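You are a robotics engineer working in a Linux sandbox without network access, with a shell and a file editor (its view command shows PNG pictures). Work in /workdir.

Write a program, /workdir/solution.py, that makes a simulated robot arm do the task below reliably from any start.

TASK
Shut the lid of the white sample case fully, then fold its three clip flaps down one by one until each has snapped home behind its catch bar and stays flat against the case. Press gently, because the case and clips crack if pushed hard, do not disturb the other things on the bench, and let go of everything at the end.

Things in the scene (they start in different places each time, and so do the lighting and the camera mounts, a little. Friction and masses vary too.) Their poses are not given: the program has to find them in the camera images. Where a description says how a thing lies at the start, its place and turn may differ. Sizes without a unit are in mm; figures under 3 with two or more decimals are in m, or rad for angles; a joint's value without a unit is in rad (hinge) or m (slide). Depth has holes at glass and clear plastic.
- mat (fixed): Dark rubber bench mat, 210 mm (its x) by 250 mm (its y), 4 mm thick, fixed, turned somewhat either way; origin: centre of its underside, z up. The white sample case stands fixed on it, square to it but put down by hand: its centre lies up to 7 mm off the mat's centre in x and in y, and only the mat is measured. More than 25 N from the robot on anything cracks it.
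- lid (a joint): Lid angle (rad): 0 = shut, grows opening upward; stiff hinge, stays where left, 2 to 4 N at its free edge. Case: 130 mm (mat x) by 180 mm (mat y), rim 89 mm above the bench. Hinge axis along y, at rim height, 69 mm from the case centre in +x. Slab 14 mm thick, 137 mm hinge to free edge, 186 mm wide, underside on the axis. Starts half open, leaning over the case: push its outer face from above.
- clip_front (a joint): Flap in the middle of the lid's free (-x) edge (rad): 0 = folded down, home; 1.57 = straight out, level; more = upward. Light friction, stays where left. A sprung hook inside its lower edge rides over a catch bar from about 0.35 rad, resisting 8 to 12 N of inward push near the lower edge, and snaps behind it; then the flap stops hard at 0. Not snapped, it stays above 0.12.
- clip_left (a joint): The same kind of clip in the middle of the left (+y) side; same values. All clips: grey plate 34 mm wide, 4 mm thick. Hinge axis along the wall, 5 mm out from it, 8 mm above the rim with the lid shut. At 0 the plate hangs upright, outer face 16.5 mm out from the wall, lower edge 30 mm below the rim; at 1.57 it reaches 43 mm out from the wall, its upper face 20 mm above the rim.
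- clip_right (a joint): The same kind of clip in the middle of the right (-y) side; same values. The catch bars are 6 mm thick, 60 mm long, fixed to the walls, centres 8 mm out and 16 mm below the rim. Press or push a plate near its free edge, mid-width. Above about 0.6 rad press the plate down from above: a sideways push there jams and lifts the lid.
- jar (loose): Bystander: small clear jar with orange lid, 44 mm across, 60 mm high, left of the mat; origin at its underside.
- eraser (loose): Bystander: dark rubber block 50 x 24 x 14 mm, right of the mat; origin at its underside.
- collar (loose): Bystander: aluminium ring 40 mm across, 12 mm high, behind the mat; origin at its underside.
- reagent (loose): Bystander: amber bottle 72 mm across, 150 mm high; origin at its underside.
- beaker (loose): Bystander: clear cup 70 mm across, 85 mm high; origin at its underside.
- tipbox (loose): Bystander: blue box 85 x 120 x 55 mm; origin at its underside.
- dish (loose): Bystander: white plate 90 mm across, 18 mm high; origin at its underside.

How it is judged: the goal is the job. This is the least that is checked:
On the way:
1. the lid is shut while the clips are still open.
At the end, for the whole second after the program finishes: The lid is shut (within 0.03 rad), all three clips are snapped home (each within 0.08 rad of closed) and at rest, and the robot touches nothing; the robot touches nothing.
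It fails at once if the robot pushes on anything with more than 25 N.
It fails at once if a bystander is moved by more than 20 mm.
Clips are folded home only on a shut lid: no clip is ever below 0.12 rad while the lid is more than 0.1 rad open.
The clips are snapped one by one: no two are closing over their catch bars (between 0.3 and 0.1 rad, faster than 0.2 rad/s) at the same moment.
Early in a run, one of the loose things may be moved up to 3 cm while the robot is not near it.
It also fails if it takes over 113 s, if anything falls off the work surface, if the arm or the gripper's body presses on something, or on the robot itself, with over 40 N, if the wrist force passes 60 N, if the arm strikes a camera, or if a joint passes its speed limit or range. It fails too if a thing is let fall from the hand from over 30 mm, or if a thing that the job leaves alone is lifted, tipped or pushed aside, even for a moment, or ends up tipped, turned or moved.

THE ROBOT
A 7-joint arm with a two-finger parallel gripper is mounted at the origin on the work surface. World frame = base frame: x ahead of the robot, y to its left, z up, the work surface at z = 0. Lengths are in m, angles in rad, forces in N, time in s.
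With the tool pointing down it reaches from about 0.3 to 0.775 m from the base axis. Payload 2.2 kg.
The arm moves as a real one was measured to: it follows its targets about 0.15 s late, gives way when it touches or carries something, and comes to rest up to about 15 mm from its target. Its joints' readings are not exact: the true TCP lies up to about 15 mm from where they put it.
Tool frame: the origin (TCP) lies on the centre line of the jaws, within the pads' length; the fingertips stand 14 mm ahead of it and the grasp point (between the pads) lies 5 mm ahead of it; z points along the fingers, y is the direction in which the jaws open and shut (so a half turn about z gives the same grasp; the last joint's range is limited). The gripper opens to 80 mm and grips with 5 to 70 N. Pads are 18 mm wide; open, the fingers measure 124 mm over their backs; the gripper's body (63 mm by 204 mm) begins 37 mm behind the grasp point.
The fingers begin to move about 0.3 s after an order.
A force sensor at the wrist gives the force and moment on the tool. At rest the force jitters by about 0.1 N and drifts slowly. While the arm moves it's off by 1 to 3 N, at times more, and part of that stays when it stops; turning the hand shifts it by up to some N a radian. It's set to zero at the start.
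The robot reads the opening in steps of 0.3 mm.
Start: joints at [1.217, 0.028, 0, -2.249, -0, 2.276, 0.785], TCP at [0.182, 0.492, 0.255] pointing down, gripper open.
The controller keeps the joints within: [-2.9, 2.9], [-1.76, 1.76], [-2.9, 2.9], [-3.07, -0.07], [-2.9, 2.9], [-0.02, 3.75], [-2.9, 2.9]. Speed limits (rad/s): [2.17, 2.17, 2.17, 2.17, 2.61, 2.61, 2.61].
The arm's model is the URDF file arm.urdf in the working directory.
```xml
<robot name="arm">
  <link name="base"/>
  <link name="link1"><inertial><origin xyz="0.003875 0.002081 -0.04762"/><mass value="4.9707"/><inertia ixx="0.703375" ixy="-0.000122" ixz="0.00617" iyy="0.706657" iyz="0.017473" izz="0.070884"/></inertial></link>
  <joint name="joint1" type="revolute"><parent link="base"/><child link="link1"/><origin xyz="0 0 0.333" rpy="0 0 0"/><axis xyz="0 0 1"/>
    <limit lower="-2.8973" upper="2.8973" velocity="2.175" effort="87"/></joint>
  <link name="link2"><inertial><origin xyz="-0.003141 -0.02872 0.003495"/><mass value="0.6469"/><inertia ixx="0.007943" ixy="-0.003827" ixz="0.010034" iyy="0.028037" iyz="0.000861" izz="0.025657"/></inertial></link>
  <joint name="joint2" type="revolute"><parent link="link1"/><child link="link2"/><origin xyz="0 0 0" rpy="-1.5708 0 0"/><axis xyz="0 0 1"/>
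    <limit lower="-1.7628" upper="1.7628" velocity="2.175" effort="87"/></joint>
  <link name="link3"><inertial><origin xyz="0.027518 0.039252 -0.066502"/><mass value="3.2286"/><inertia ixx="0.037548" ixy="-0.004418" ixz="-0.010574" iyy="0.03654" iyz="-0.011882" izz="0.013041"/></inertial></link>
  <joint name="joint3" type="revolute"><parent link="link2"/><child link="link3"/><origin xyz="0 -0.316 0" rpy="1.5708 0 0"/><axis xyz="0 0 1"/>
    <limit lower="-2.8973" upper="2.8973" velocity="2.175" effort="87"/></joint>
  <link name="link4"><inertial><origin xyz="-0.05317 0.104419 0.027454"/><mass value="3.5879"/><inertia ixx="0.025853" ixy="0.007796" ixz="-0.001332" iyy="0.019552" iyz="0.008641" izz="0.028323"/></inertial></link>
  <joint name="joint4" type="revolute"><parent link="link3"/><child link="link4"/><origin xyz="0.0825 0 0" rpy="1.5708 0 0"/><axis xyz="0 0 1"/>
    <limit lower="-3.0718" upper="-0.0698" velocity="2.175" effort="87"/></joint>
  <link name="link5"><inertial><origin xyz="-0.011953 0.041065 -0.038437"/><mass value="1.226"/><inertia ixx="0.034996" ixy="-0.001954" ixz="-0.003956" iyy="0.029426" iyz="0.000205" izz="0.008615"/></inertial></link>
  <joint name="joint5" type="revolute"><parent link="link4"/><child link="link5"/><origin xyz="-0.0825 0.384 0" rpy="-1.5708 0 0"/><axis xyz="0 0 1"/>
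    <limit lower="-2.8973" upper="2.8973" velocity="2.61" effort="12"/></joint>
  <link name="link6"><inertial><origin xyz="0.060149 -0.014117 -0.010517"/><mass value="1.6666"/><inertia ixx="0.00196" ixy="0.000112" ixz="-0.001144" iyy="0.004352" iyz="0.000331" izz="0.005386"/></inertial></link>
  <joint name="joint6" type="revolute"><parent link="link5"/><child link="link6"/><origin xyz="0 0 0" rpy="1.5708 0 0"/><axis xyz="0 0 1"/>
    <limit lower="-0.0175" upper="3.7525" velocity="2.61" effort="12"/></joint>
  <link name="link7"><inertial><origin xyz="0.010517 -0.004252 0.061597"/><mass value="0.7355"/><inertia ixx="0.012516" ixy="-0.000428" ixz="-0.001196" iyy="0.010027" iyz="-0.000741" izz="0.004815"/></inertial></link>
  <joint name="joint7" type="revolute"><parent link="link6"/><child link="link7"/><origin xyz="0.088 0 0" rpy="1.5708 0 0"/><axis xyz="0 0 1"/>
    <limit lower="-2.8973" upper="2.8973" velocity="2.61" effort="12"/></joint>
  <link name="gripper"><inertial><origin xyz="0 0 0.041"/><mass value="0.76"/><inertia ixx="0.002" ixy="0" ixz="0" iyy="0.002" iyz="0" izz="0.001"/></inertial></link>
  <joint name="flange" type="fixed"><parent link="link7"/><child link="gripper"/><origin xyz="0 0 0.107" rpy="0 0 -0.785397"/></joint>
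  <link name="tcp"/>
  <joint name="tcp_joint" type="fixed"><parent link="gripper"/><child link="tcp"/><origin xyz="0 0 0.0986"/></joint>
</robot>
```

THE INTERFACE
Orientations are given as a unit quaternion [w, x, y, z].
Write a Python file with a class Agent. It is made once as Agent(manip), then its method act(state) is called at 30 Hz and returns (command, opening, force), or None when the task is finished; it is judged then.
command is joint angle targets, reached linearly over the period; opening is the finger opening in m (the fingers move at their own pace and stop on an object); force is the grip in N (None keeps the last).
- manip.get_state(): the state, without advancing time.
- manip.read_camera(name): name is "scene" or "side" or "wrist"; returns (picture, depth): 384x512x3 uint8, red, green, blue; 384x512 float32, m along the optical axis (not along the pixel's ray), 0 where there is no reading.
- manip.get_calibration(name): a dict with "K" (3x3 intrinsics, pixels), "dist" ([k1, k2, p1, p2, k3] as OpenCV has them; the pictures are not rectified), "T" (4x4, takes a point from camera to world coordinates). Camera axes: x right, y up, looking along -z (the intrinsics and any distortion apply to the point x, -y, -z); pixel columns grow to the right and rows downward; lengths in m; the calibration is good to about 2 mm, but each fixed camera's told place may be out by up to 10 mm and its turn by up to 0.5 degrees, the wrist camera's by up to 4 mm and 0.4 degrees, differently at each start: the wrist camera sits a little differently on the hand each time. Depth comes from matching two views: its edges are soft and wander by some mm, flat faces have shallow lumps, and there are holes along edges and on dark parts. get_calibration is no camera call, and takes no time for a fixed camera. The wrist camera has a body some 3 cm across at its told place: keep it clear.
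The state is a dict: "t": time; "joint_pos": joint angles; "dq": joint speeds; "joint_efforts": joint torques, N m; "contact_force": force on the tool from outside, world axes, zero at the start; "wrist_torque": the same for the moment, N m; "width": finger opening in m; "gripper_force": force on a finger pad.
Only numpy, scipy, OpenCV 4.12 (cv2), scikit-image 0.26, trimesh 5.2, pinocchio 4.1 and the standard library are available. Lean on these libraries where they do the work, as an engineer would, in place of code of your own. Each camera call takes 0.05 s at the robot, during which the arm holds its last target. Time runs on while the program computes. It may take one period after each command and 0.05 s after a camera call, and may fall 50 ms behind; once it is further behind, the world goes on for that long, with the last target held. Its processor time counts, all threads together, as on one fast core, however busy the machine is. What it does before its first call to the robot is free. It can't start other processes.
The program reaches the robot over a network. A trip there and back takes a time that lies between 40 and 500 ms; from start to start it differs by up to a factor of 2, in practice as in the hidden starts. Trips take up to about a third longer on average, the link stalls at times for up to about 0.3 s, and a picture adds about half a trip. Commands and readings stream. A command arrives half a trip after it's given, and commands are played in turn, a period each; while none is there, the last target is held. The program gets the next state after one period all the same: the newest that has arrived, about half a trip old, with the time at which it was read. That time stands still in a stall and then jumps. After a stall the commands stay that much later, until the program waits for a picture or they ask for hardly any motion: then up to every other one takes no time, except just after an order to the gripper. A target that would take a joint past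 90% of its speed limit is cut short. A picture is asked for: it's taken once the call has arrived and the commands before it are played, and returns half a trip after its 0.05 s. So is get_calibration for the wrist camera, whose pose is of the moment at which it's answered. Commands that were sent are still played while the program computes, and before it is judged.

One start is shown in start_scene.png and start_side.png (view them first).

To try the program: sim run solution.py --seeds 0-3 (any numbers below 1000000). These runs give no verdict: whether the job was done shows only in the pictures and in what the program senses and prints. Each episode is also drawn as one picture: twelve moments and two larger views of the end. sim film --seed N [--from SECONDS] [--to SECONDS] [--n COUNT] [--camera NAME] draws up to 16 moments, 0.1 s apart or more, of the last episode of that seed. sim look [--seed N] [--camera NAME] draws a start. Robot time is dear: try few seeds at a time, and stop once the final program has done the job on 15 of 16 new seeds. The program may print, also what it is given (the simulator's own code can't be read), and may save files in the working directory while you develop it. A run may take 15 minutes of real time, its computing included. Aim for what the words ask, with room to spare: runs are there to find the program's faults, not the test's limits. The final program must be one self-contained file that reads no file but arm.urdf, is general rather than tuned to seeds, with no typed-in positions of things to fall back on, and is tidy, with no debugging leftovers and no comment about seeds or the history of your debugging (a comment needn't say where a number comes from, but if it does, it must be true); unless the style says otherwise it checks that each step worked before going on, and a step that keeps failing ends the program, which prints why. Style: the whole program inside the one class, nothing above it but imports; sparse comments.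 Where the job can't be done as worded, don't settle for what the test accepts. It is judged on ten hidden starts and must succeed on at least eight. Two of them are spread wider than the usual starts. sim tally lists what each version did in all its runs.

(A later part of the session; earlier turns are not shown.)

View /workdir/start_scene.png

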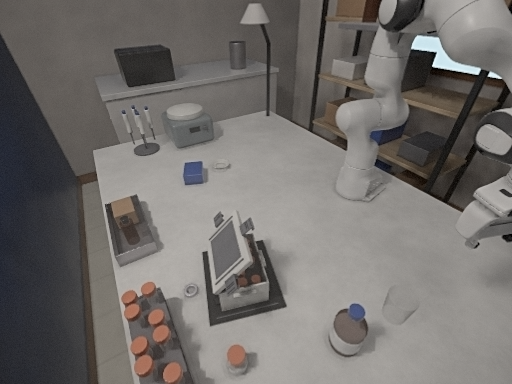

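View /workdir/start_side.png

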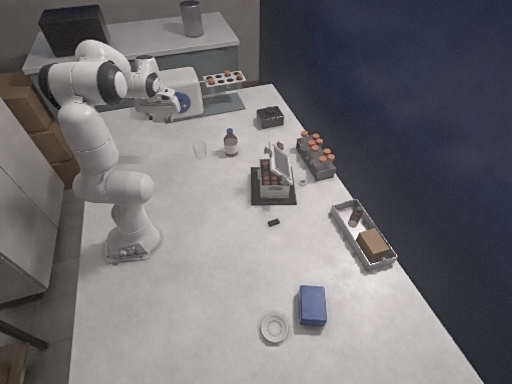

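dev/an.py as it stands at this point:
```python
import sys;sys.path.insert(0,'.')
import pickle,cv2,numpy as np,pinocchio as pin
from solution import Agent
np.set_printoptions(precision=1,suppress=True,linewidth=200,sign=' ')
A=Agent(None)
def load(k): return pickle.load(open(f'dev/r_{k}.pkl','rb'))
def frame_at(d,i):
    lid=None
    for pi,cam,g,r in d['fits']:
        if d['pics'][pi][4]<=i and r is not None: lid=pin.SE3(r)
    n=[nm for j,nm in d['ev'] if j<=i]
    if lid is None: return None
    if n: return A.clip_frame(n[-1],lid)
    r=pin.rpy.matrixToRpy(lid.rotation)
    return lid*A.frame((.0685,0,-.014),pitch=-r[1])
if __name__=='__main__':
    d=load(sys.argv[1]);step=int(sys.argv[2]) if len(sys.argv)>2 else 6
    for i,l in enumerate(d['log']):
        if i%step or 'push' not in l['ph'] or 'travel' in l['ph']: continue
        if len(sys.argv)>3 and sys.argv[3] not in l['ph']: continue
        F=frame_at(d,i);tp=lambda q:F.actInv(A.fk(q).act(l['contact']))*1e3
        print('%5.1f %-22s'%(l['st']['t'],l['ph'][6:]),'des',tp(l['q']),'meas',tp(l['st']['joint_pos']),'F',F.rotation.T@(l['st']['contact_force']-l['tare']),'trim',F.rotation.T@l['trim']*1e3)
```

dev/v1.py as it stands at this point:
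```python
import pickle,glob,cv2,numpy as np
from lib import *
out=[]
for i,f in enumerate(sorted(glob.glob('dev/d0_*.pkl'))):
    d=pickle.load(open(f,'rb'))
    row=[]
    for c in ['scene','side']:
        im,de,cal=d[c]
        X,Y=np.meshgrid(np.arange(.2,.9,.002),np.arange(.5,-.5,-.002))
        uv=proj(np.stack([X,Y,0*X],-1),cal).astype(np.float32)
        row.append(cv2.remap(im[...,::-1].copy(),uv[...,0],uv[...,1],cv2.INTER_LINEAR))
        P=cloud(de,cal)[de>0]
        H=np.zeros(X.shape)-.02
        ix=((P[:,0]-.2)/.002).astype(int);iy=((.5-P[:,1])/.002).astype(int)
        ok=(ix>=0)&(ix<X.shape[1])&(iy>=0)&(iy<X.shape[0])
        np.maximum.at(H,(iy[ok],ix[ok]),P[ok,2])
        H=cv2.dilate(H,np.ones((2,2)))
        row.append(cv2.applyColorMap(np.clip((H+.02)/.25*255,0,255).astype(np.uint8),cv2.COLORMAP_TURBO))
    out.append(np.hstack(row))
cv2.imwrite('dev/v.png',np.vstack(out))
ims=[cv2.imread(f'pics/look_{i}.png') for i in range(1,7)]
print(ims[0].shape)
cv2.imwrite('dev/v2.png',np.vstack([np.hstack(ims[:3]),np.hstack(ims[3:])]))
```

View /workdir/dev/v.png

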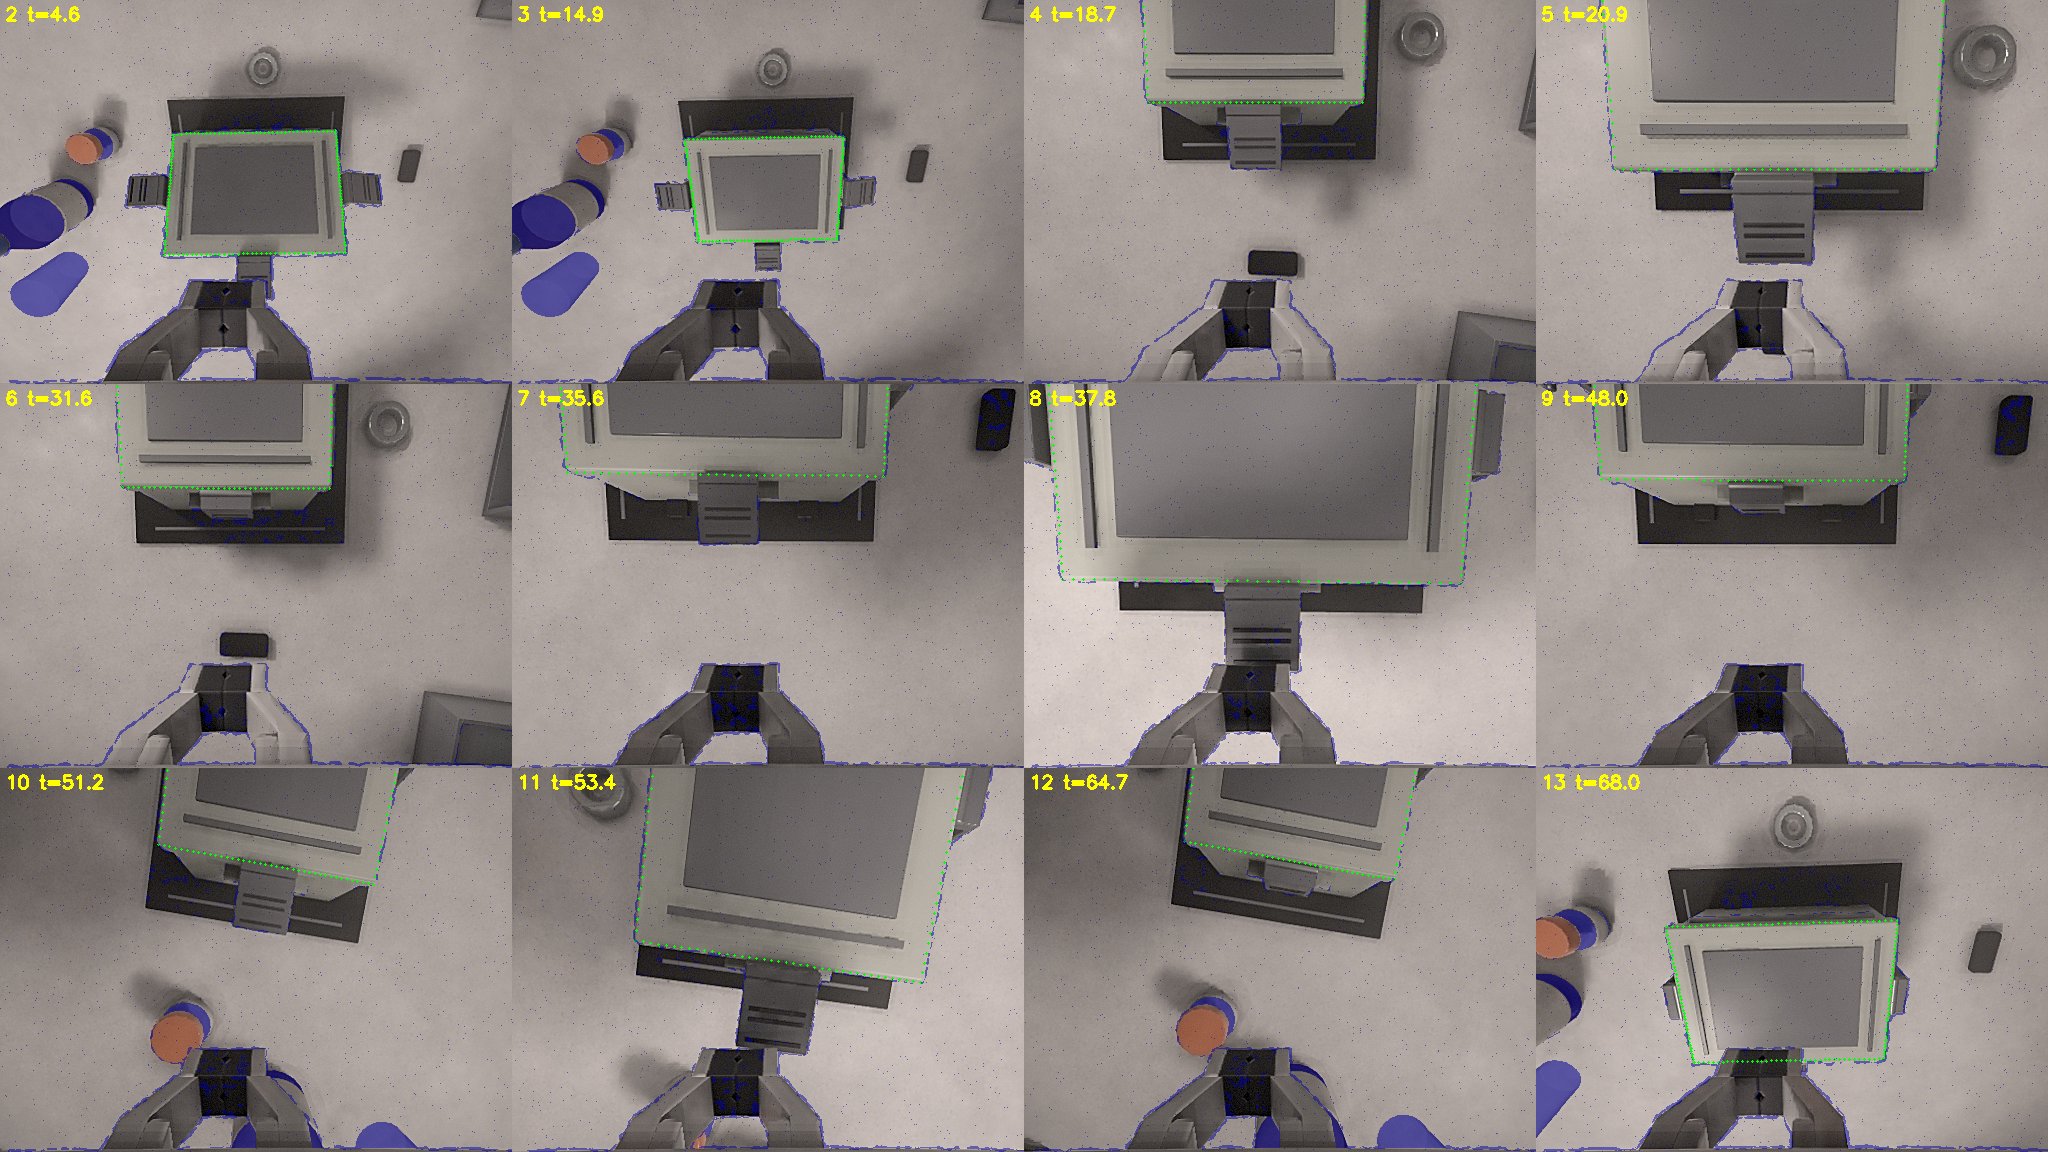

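```bash
cd /workdir; cat > dev/prof.py <<'E'
from an import *
d=load(sys.argv[1]);out=[];A.rays=d['rays'];A.hand_mask=d['mask']
S=7
for pi,cam,g,r in d['fits']:
    _,im,de,st,i,_=d['pics'][pi]
    n=[nm for j,nm in d['ev'] if j<i]
    if not n or r is None or 'survey' in d['log'][i-1]['ph']: continue
    F=A.clip_frame(n[-1],pin.SE3(r));P=(A.rays*np.where((de>0)&~A.hand_mask,de,np.nan)[...,None])@cam[:3,:3].T+cam[:3,3]
    L=A.local(F,P.reshape(-1,3))*1e3
    o=np.full((560,560,3),255,np.uint8)
    px=lambda x,z:(int((x+50)*S),int((22-z)*S))
    for k in range(-60,40,10):
        cv2.line(o,px(k,-70),px(k,40),(220,)*3);cv2.line(o,px(-70,k),px(40,k),(220,)*3)
    for (a,b),c in [((0,12),(0,0,255)),((21,28),(0,160,0)),((35,55),(255,0,0))]:
        for x,y,z in L[(abs(L[:,1])>=a)&(abs(L[:,1])<b)&(abs(L[:,0])<50)&(L[:,2]>-60)]: cv2.circle(o,px(x,z),1,c,-1)
    for a,b in [((-11.5,0),(-11.5,-38)),((2,6),(30,6)),((2,6),(2,-8)),((5,-8),(5,-60))]: cv2.line(o,px(*a),px(*b),(0,0,0))
    cv2.putText(o,'%d %s'%(pi,n[-1]),(5,20),0,.6,(0,0,0),2);out.append(o)
while len(out)%3: out.append(0*out[0])
cv2.imwrite('dev/v.png',np.vstack([np.hstack(out[i:i+3]) for i in range(0,len(out),3)]))
E
python dev/prof.py 79870; python -c "
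import pickle,cv2,numpy as np
d=pickle.load(open('dev/r_79870.pkl','rb'))
cv2.imwrite('dev/v2.png',np.vstack([cv2.resize(d['pics'][k][1][50:190,100:360,::-1],None,fx=5,fy=5,interpolation=2) for k in (4,6)]))"
```

View /workdir/dev/v.png

View /workdir/dev/v2.png

View /workdir/pics/film_7_1.png

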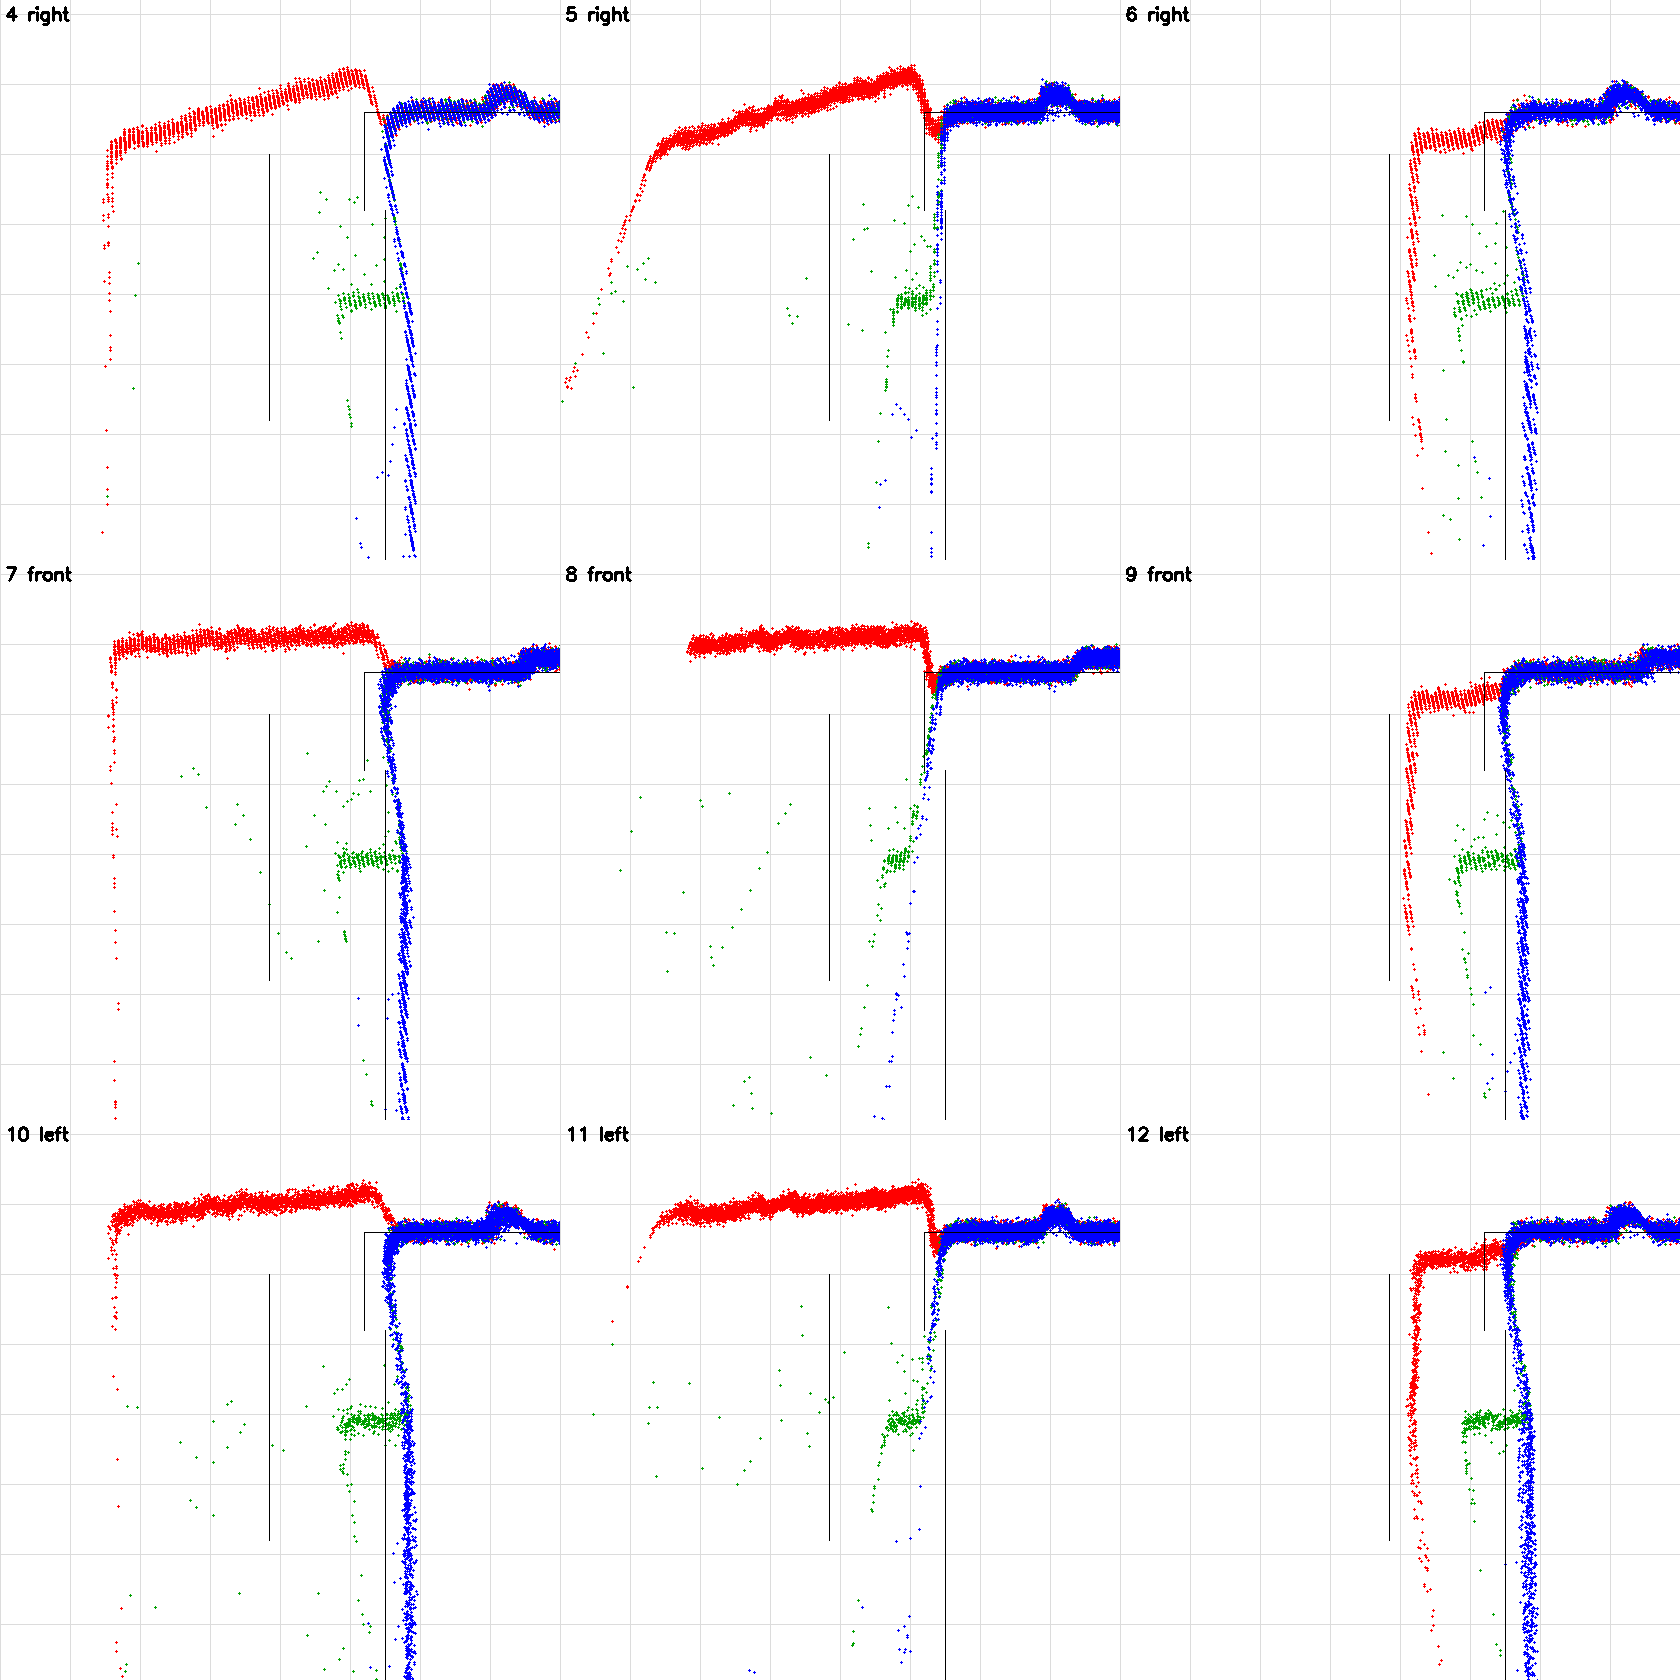

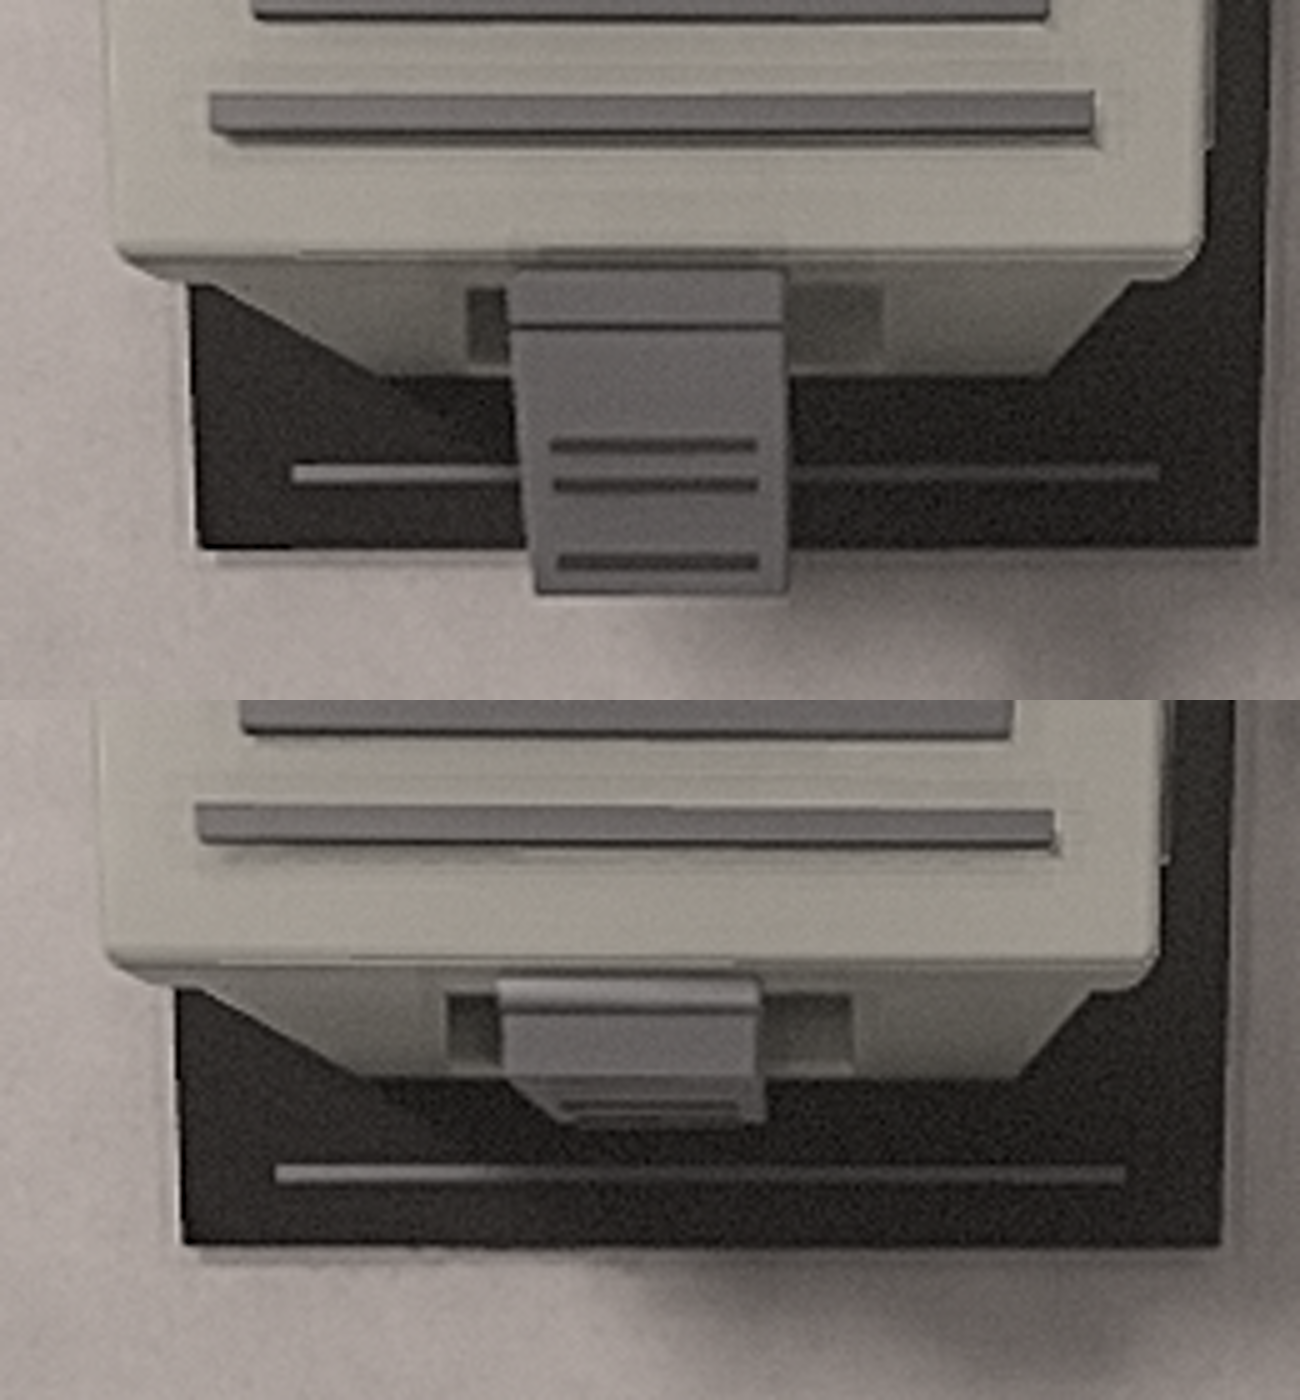

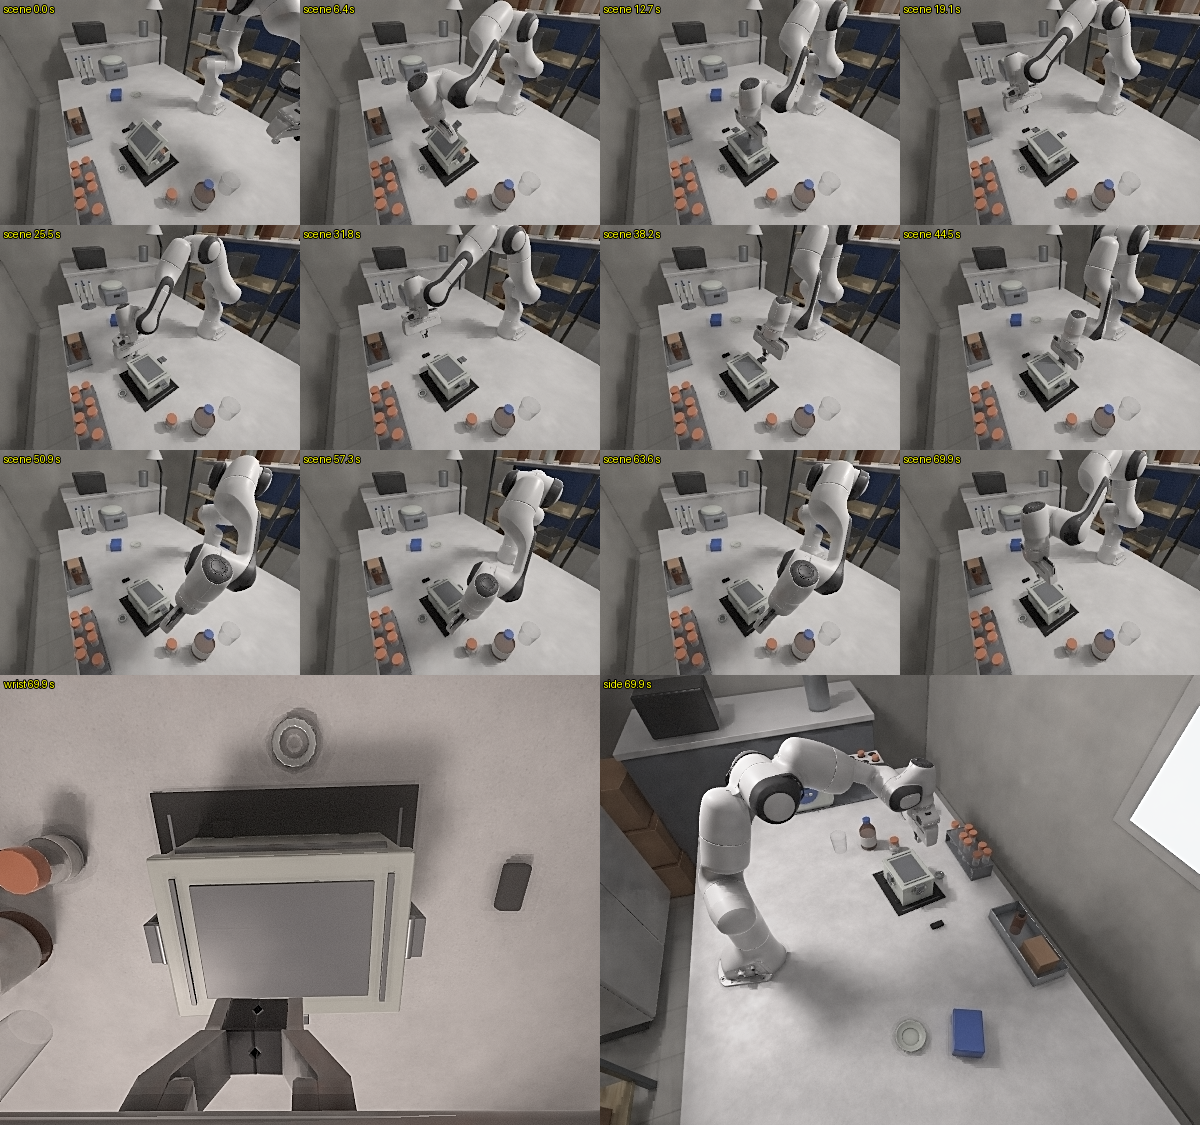

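```bash
cd /workdir; for s in $(seq 100 123); do sim look --seed $s --camera side >/dev/null; done; python -c "
import cv2,numpy as np
ims=[cv2.resize(cv2.imread(f'pics/look_{i}.png')[80:300,150:390],None,fx=1.35,fy=1.35,interpolation=2) for i in range(100,124)]
for i,im in enumerate(ims): cv2.putText(im,str(100+i),(5,20),0,.6,(0,255,255),2)
cv2.imwrite('dev/v.png',np.vstack([np.hstack(ims[i:i+6]) for i in range(0,24,6)]))"
```

View /workdir/dev/v.png

```text
[ WARN:0@0.007] global loadsave.cpp:275 findDecoder imread_('pics/look_100.png'): can't open/read file: check file path/integrity
Traceback (most recent call last):
  File "<string>", line 3, in <module>
    ims=[cv2.resize(cv2.imread(f'pics/look_{i}.png')[80:300,150:390],None,fx=1.35,fy=1.35,interpolation=2) for i in range(100,124)]
                    ~~~~~~~~~~~~~~~~~~~~~~~~~~~~~~~~^^^^^^^^^^^^^^^^
TypeError: 'NoneType' object is not subscriptable
```

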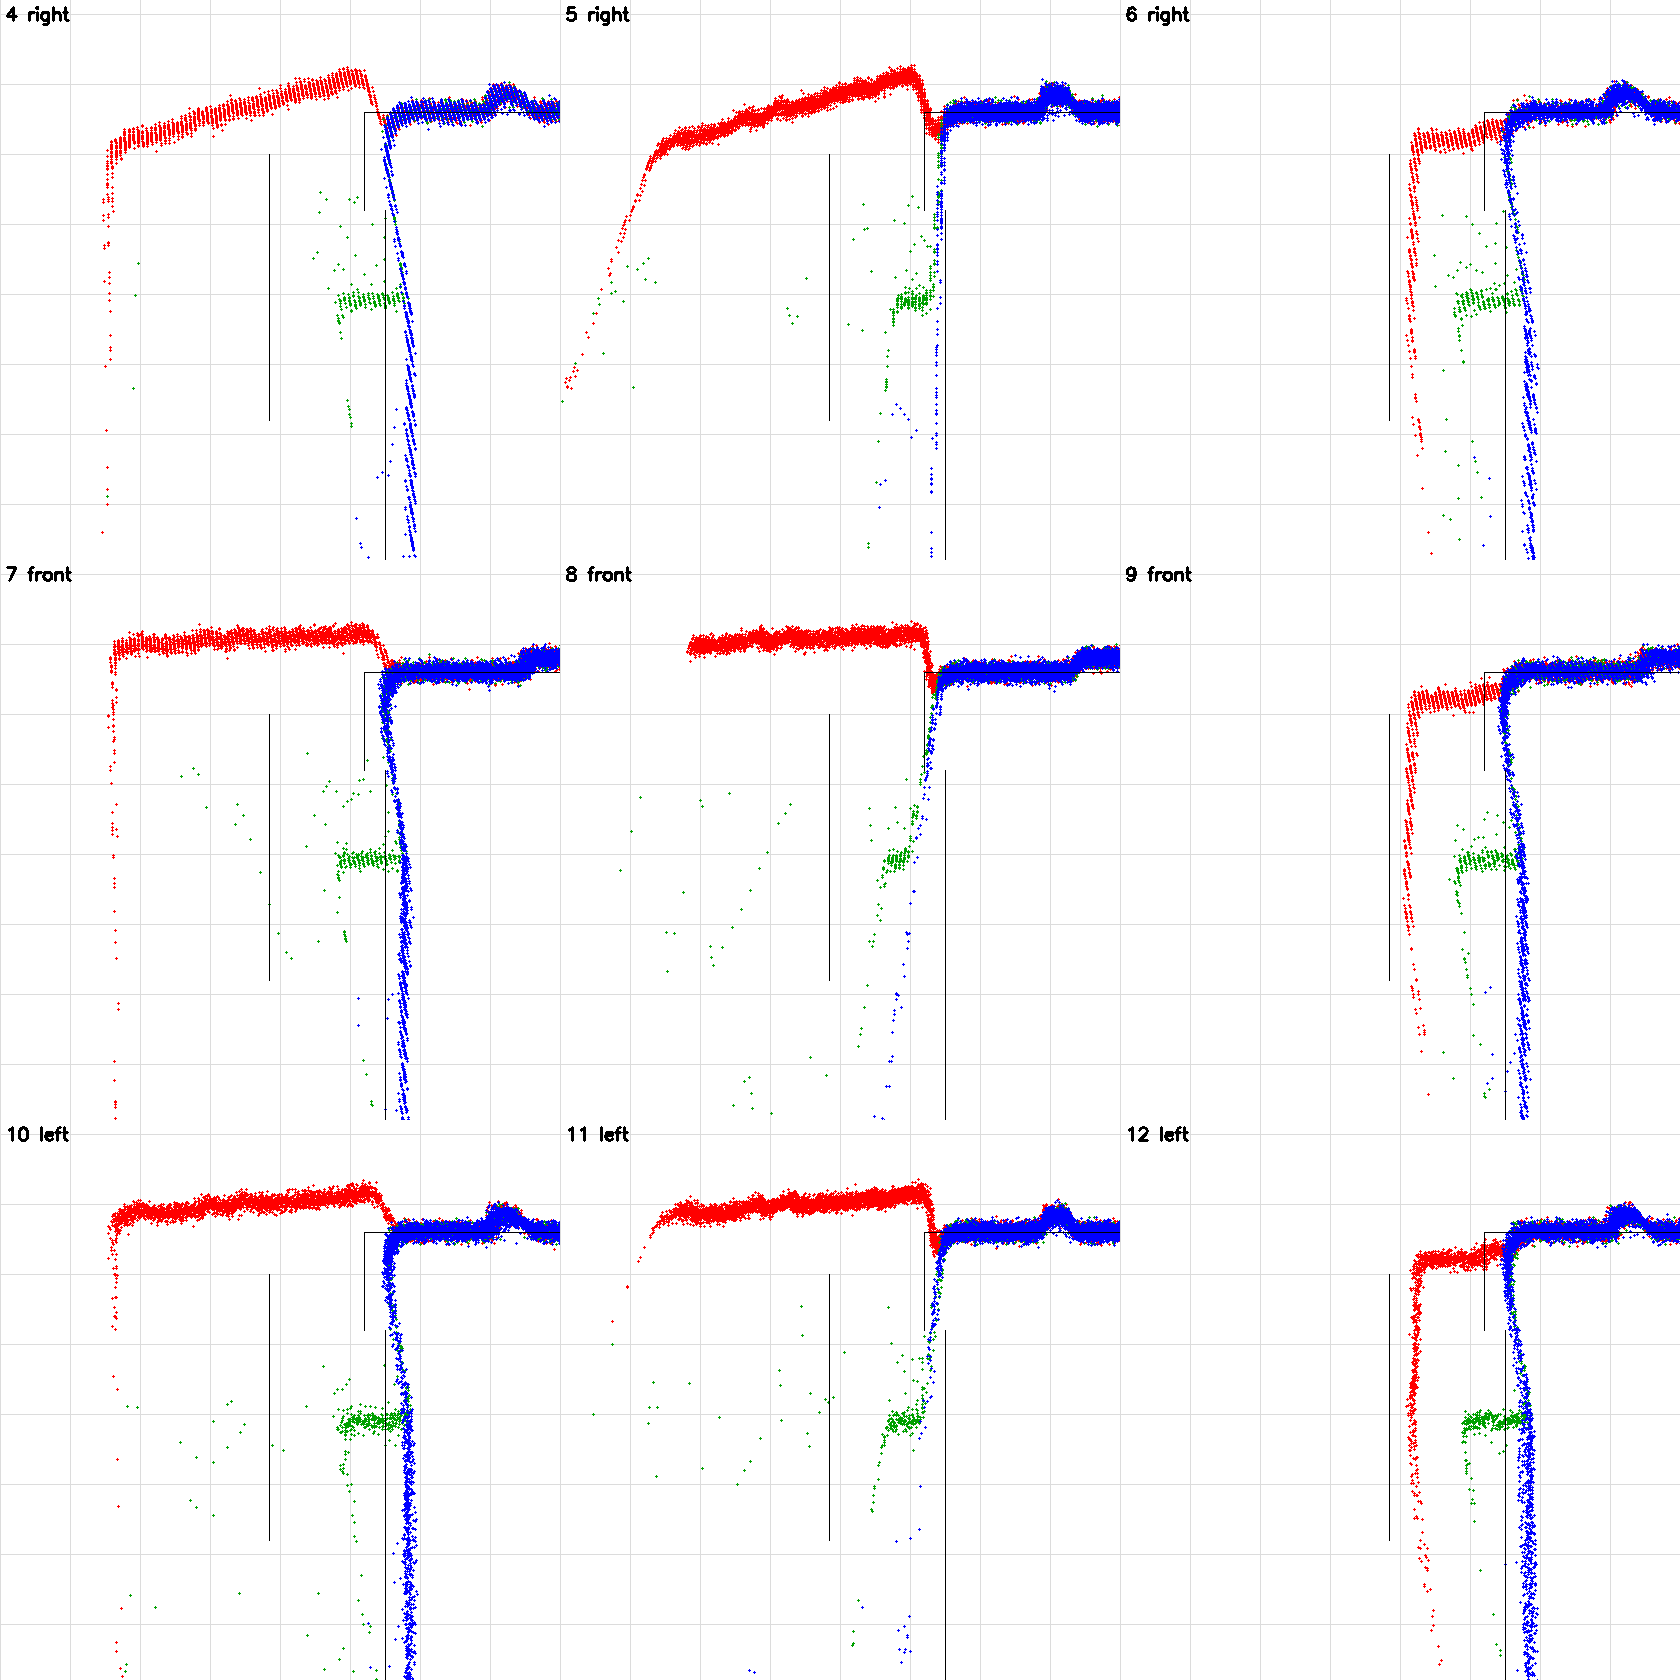

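```bash
cd /workdir; ls pics | tr '\n' ' '; python -c "
import cv2,numpy as np,glob,re
fs=sorted(glob.glob('pics/look_*.png'),key=lambda f:int(re.findall(r'\d+',f)[0]))[-24:]
ims=[cv2.resize(cv2.imread(f)[80:300,150:390],None,fx=1.35,fy=1.35,interpolation=2) for f in fs]
for i,im in enumerate(ims): cv2.putText(im,str(100+i),(5,20),0,.6,(0,255,255),2)
cv2.imwrite('dev/v.png',np.vstack([np.hstack(ims[i:i+6]) for i in range(0,24,6)]))"
```

View /workdir/dev/v.png

```text
film_6_1.png film_6_2.png film_7_1.png look_1.png look_10.png look_11.png look_12.png look_13.png look_14.png look_15.png look_16.png look_17.png look_18.png look_19.png look_2.png look_20.png look_21.png look_22.png look_23.png look_24.png look_25.png look_26.png look_27.png look_28.png look_29.png look_3.png look_30.png look_4.png look_5.png look_6.png look_7.png look_8.png look_9.png
```

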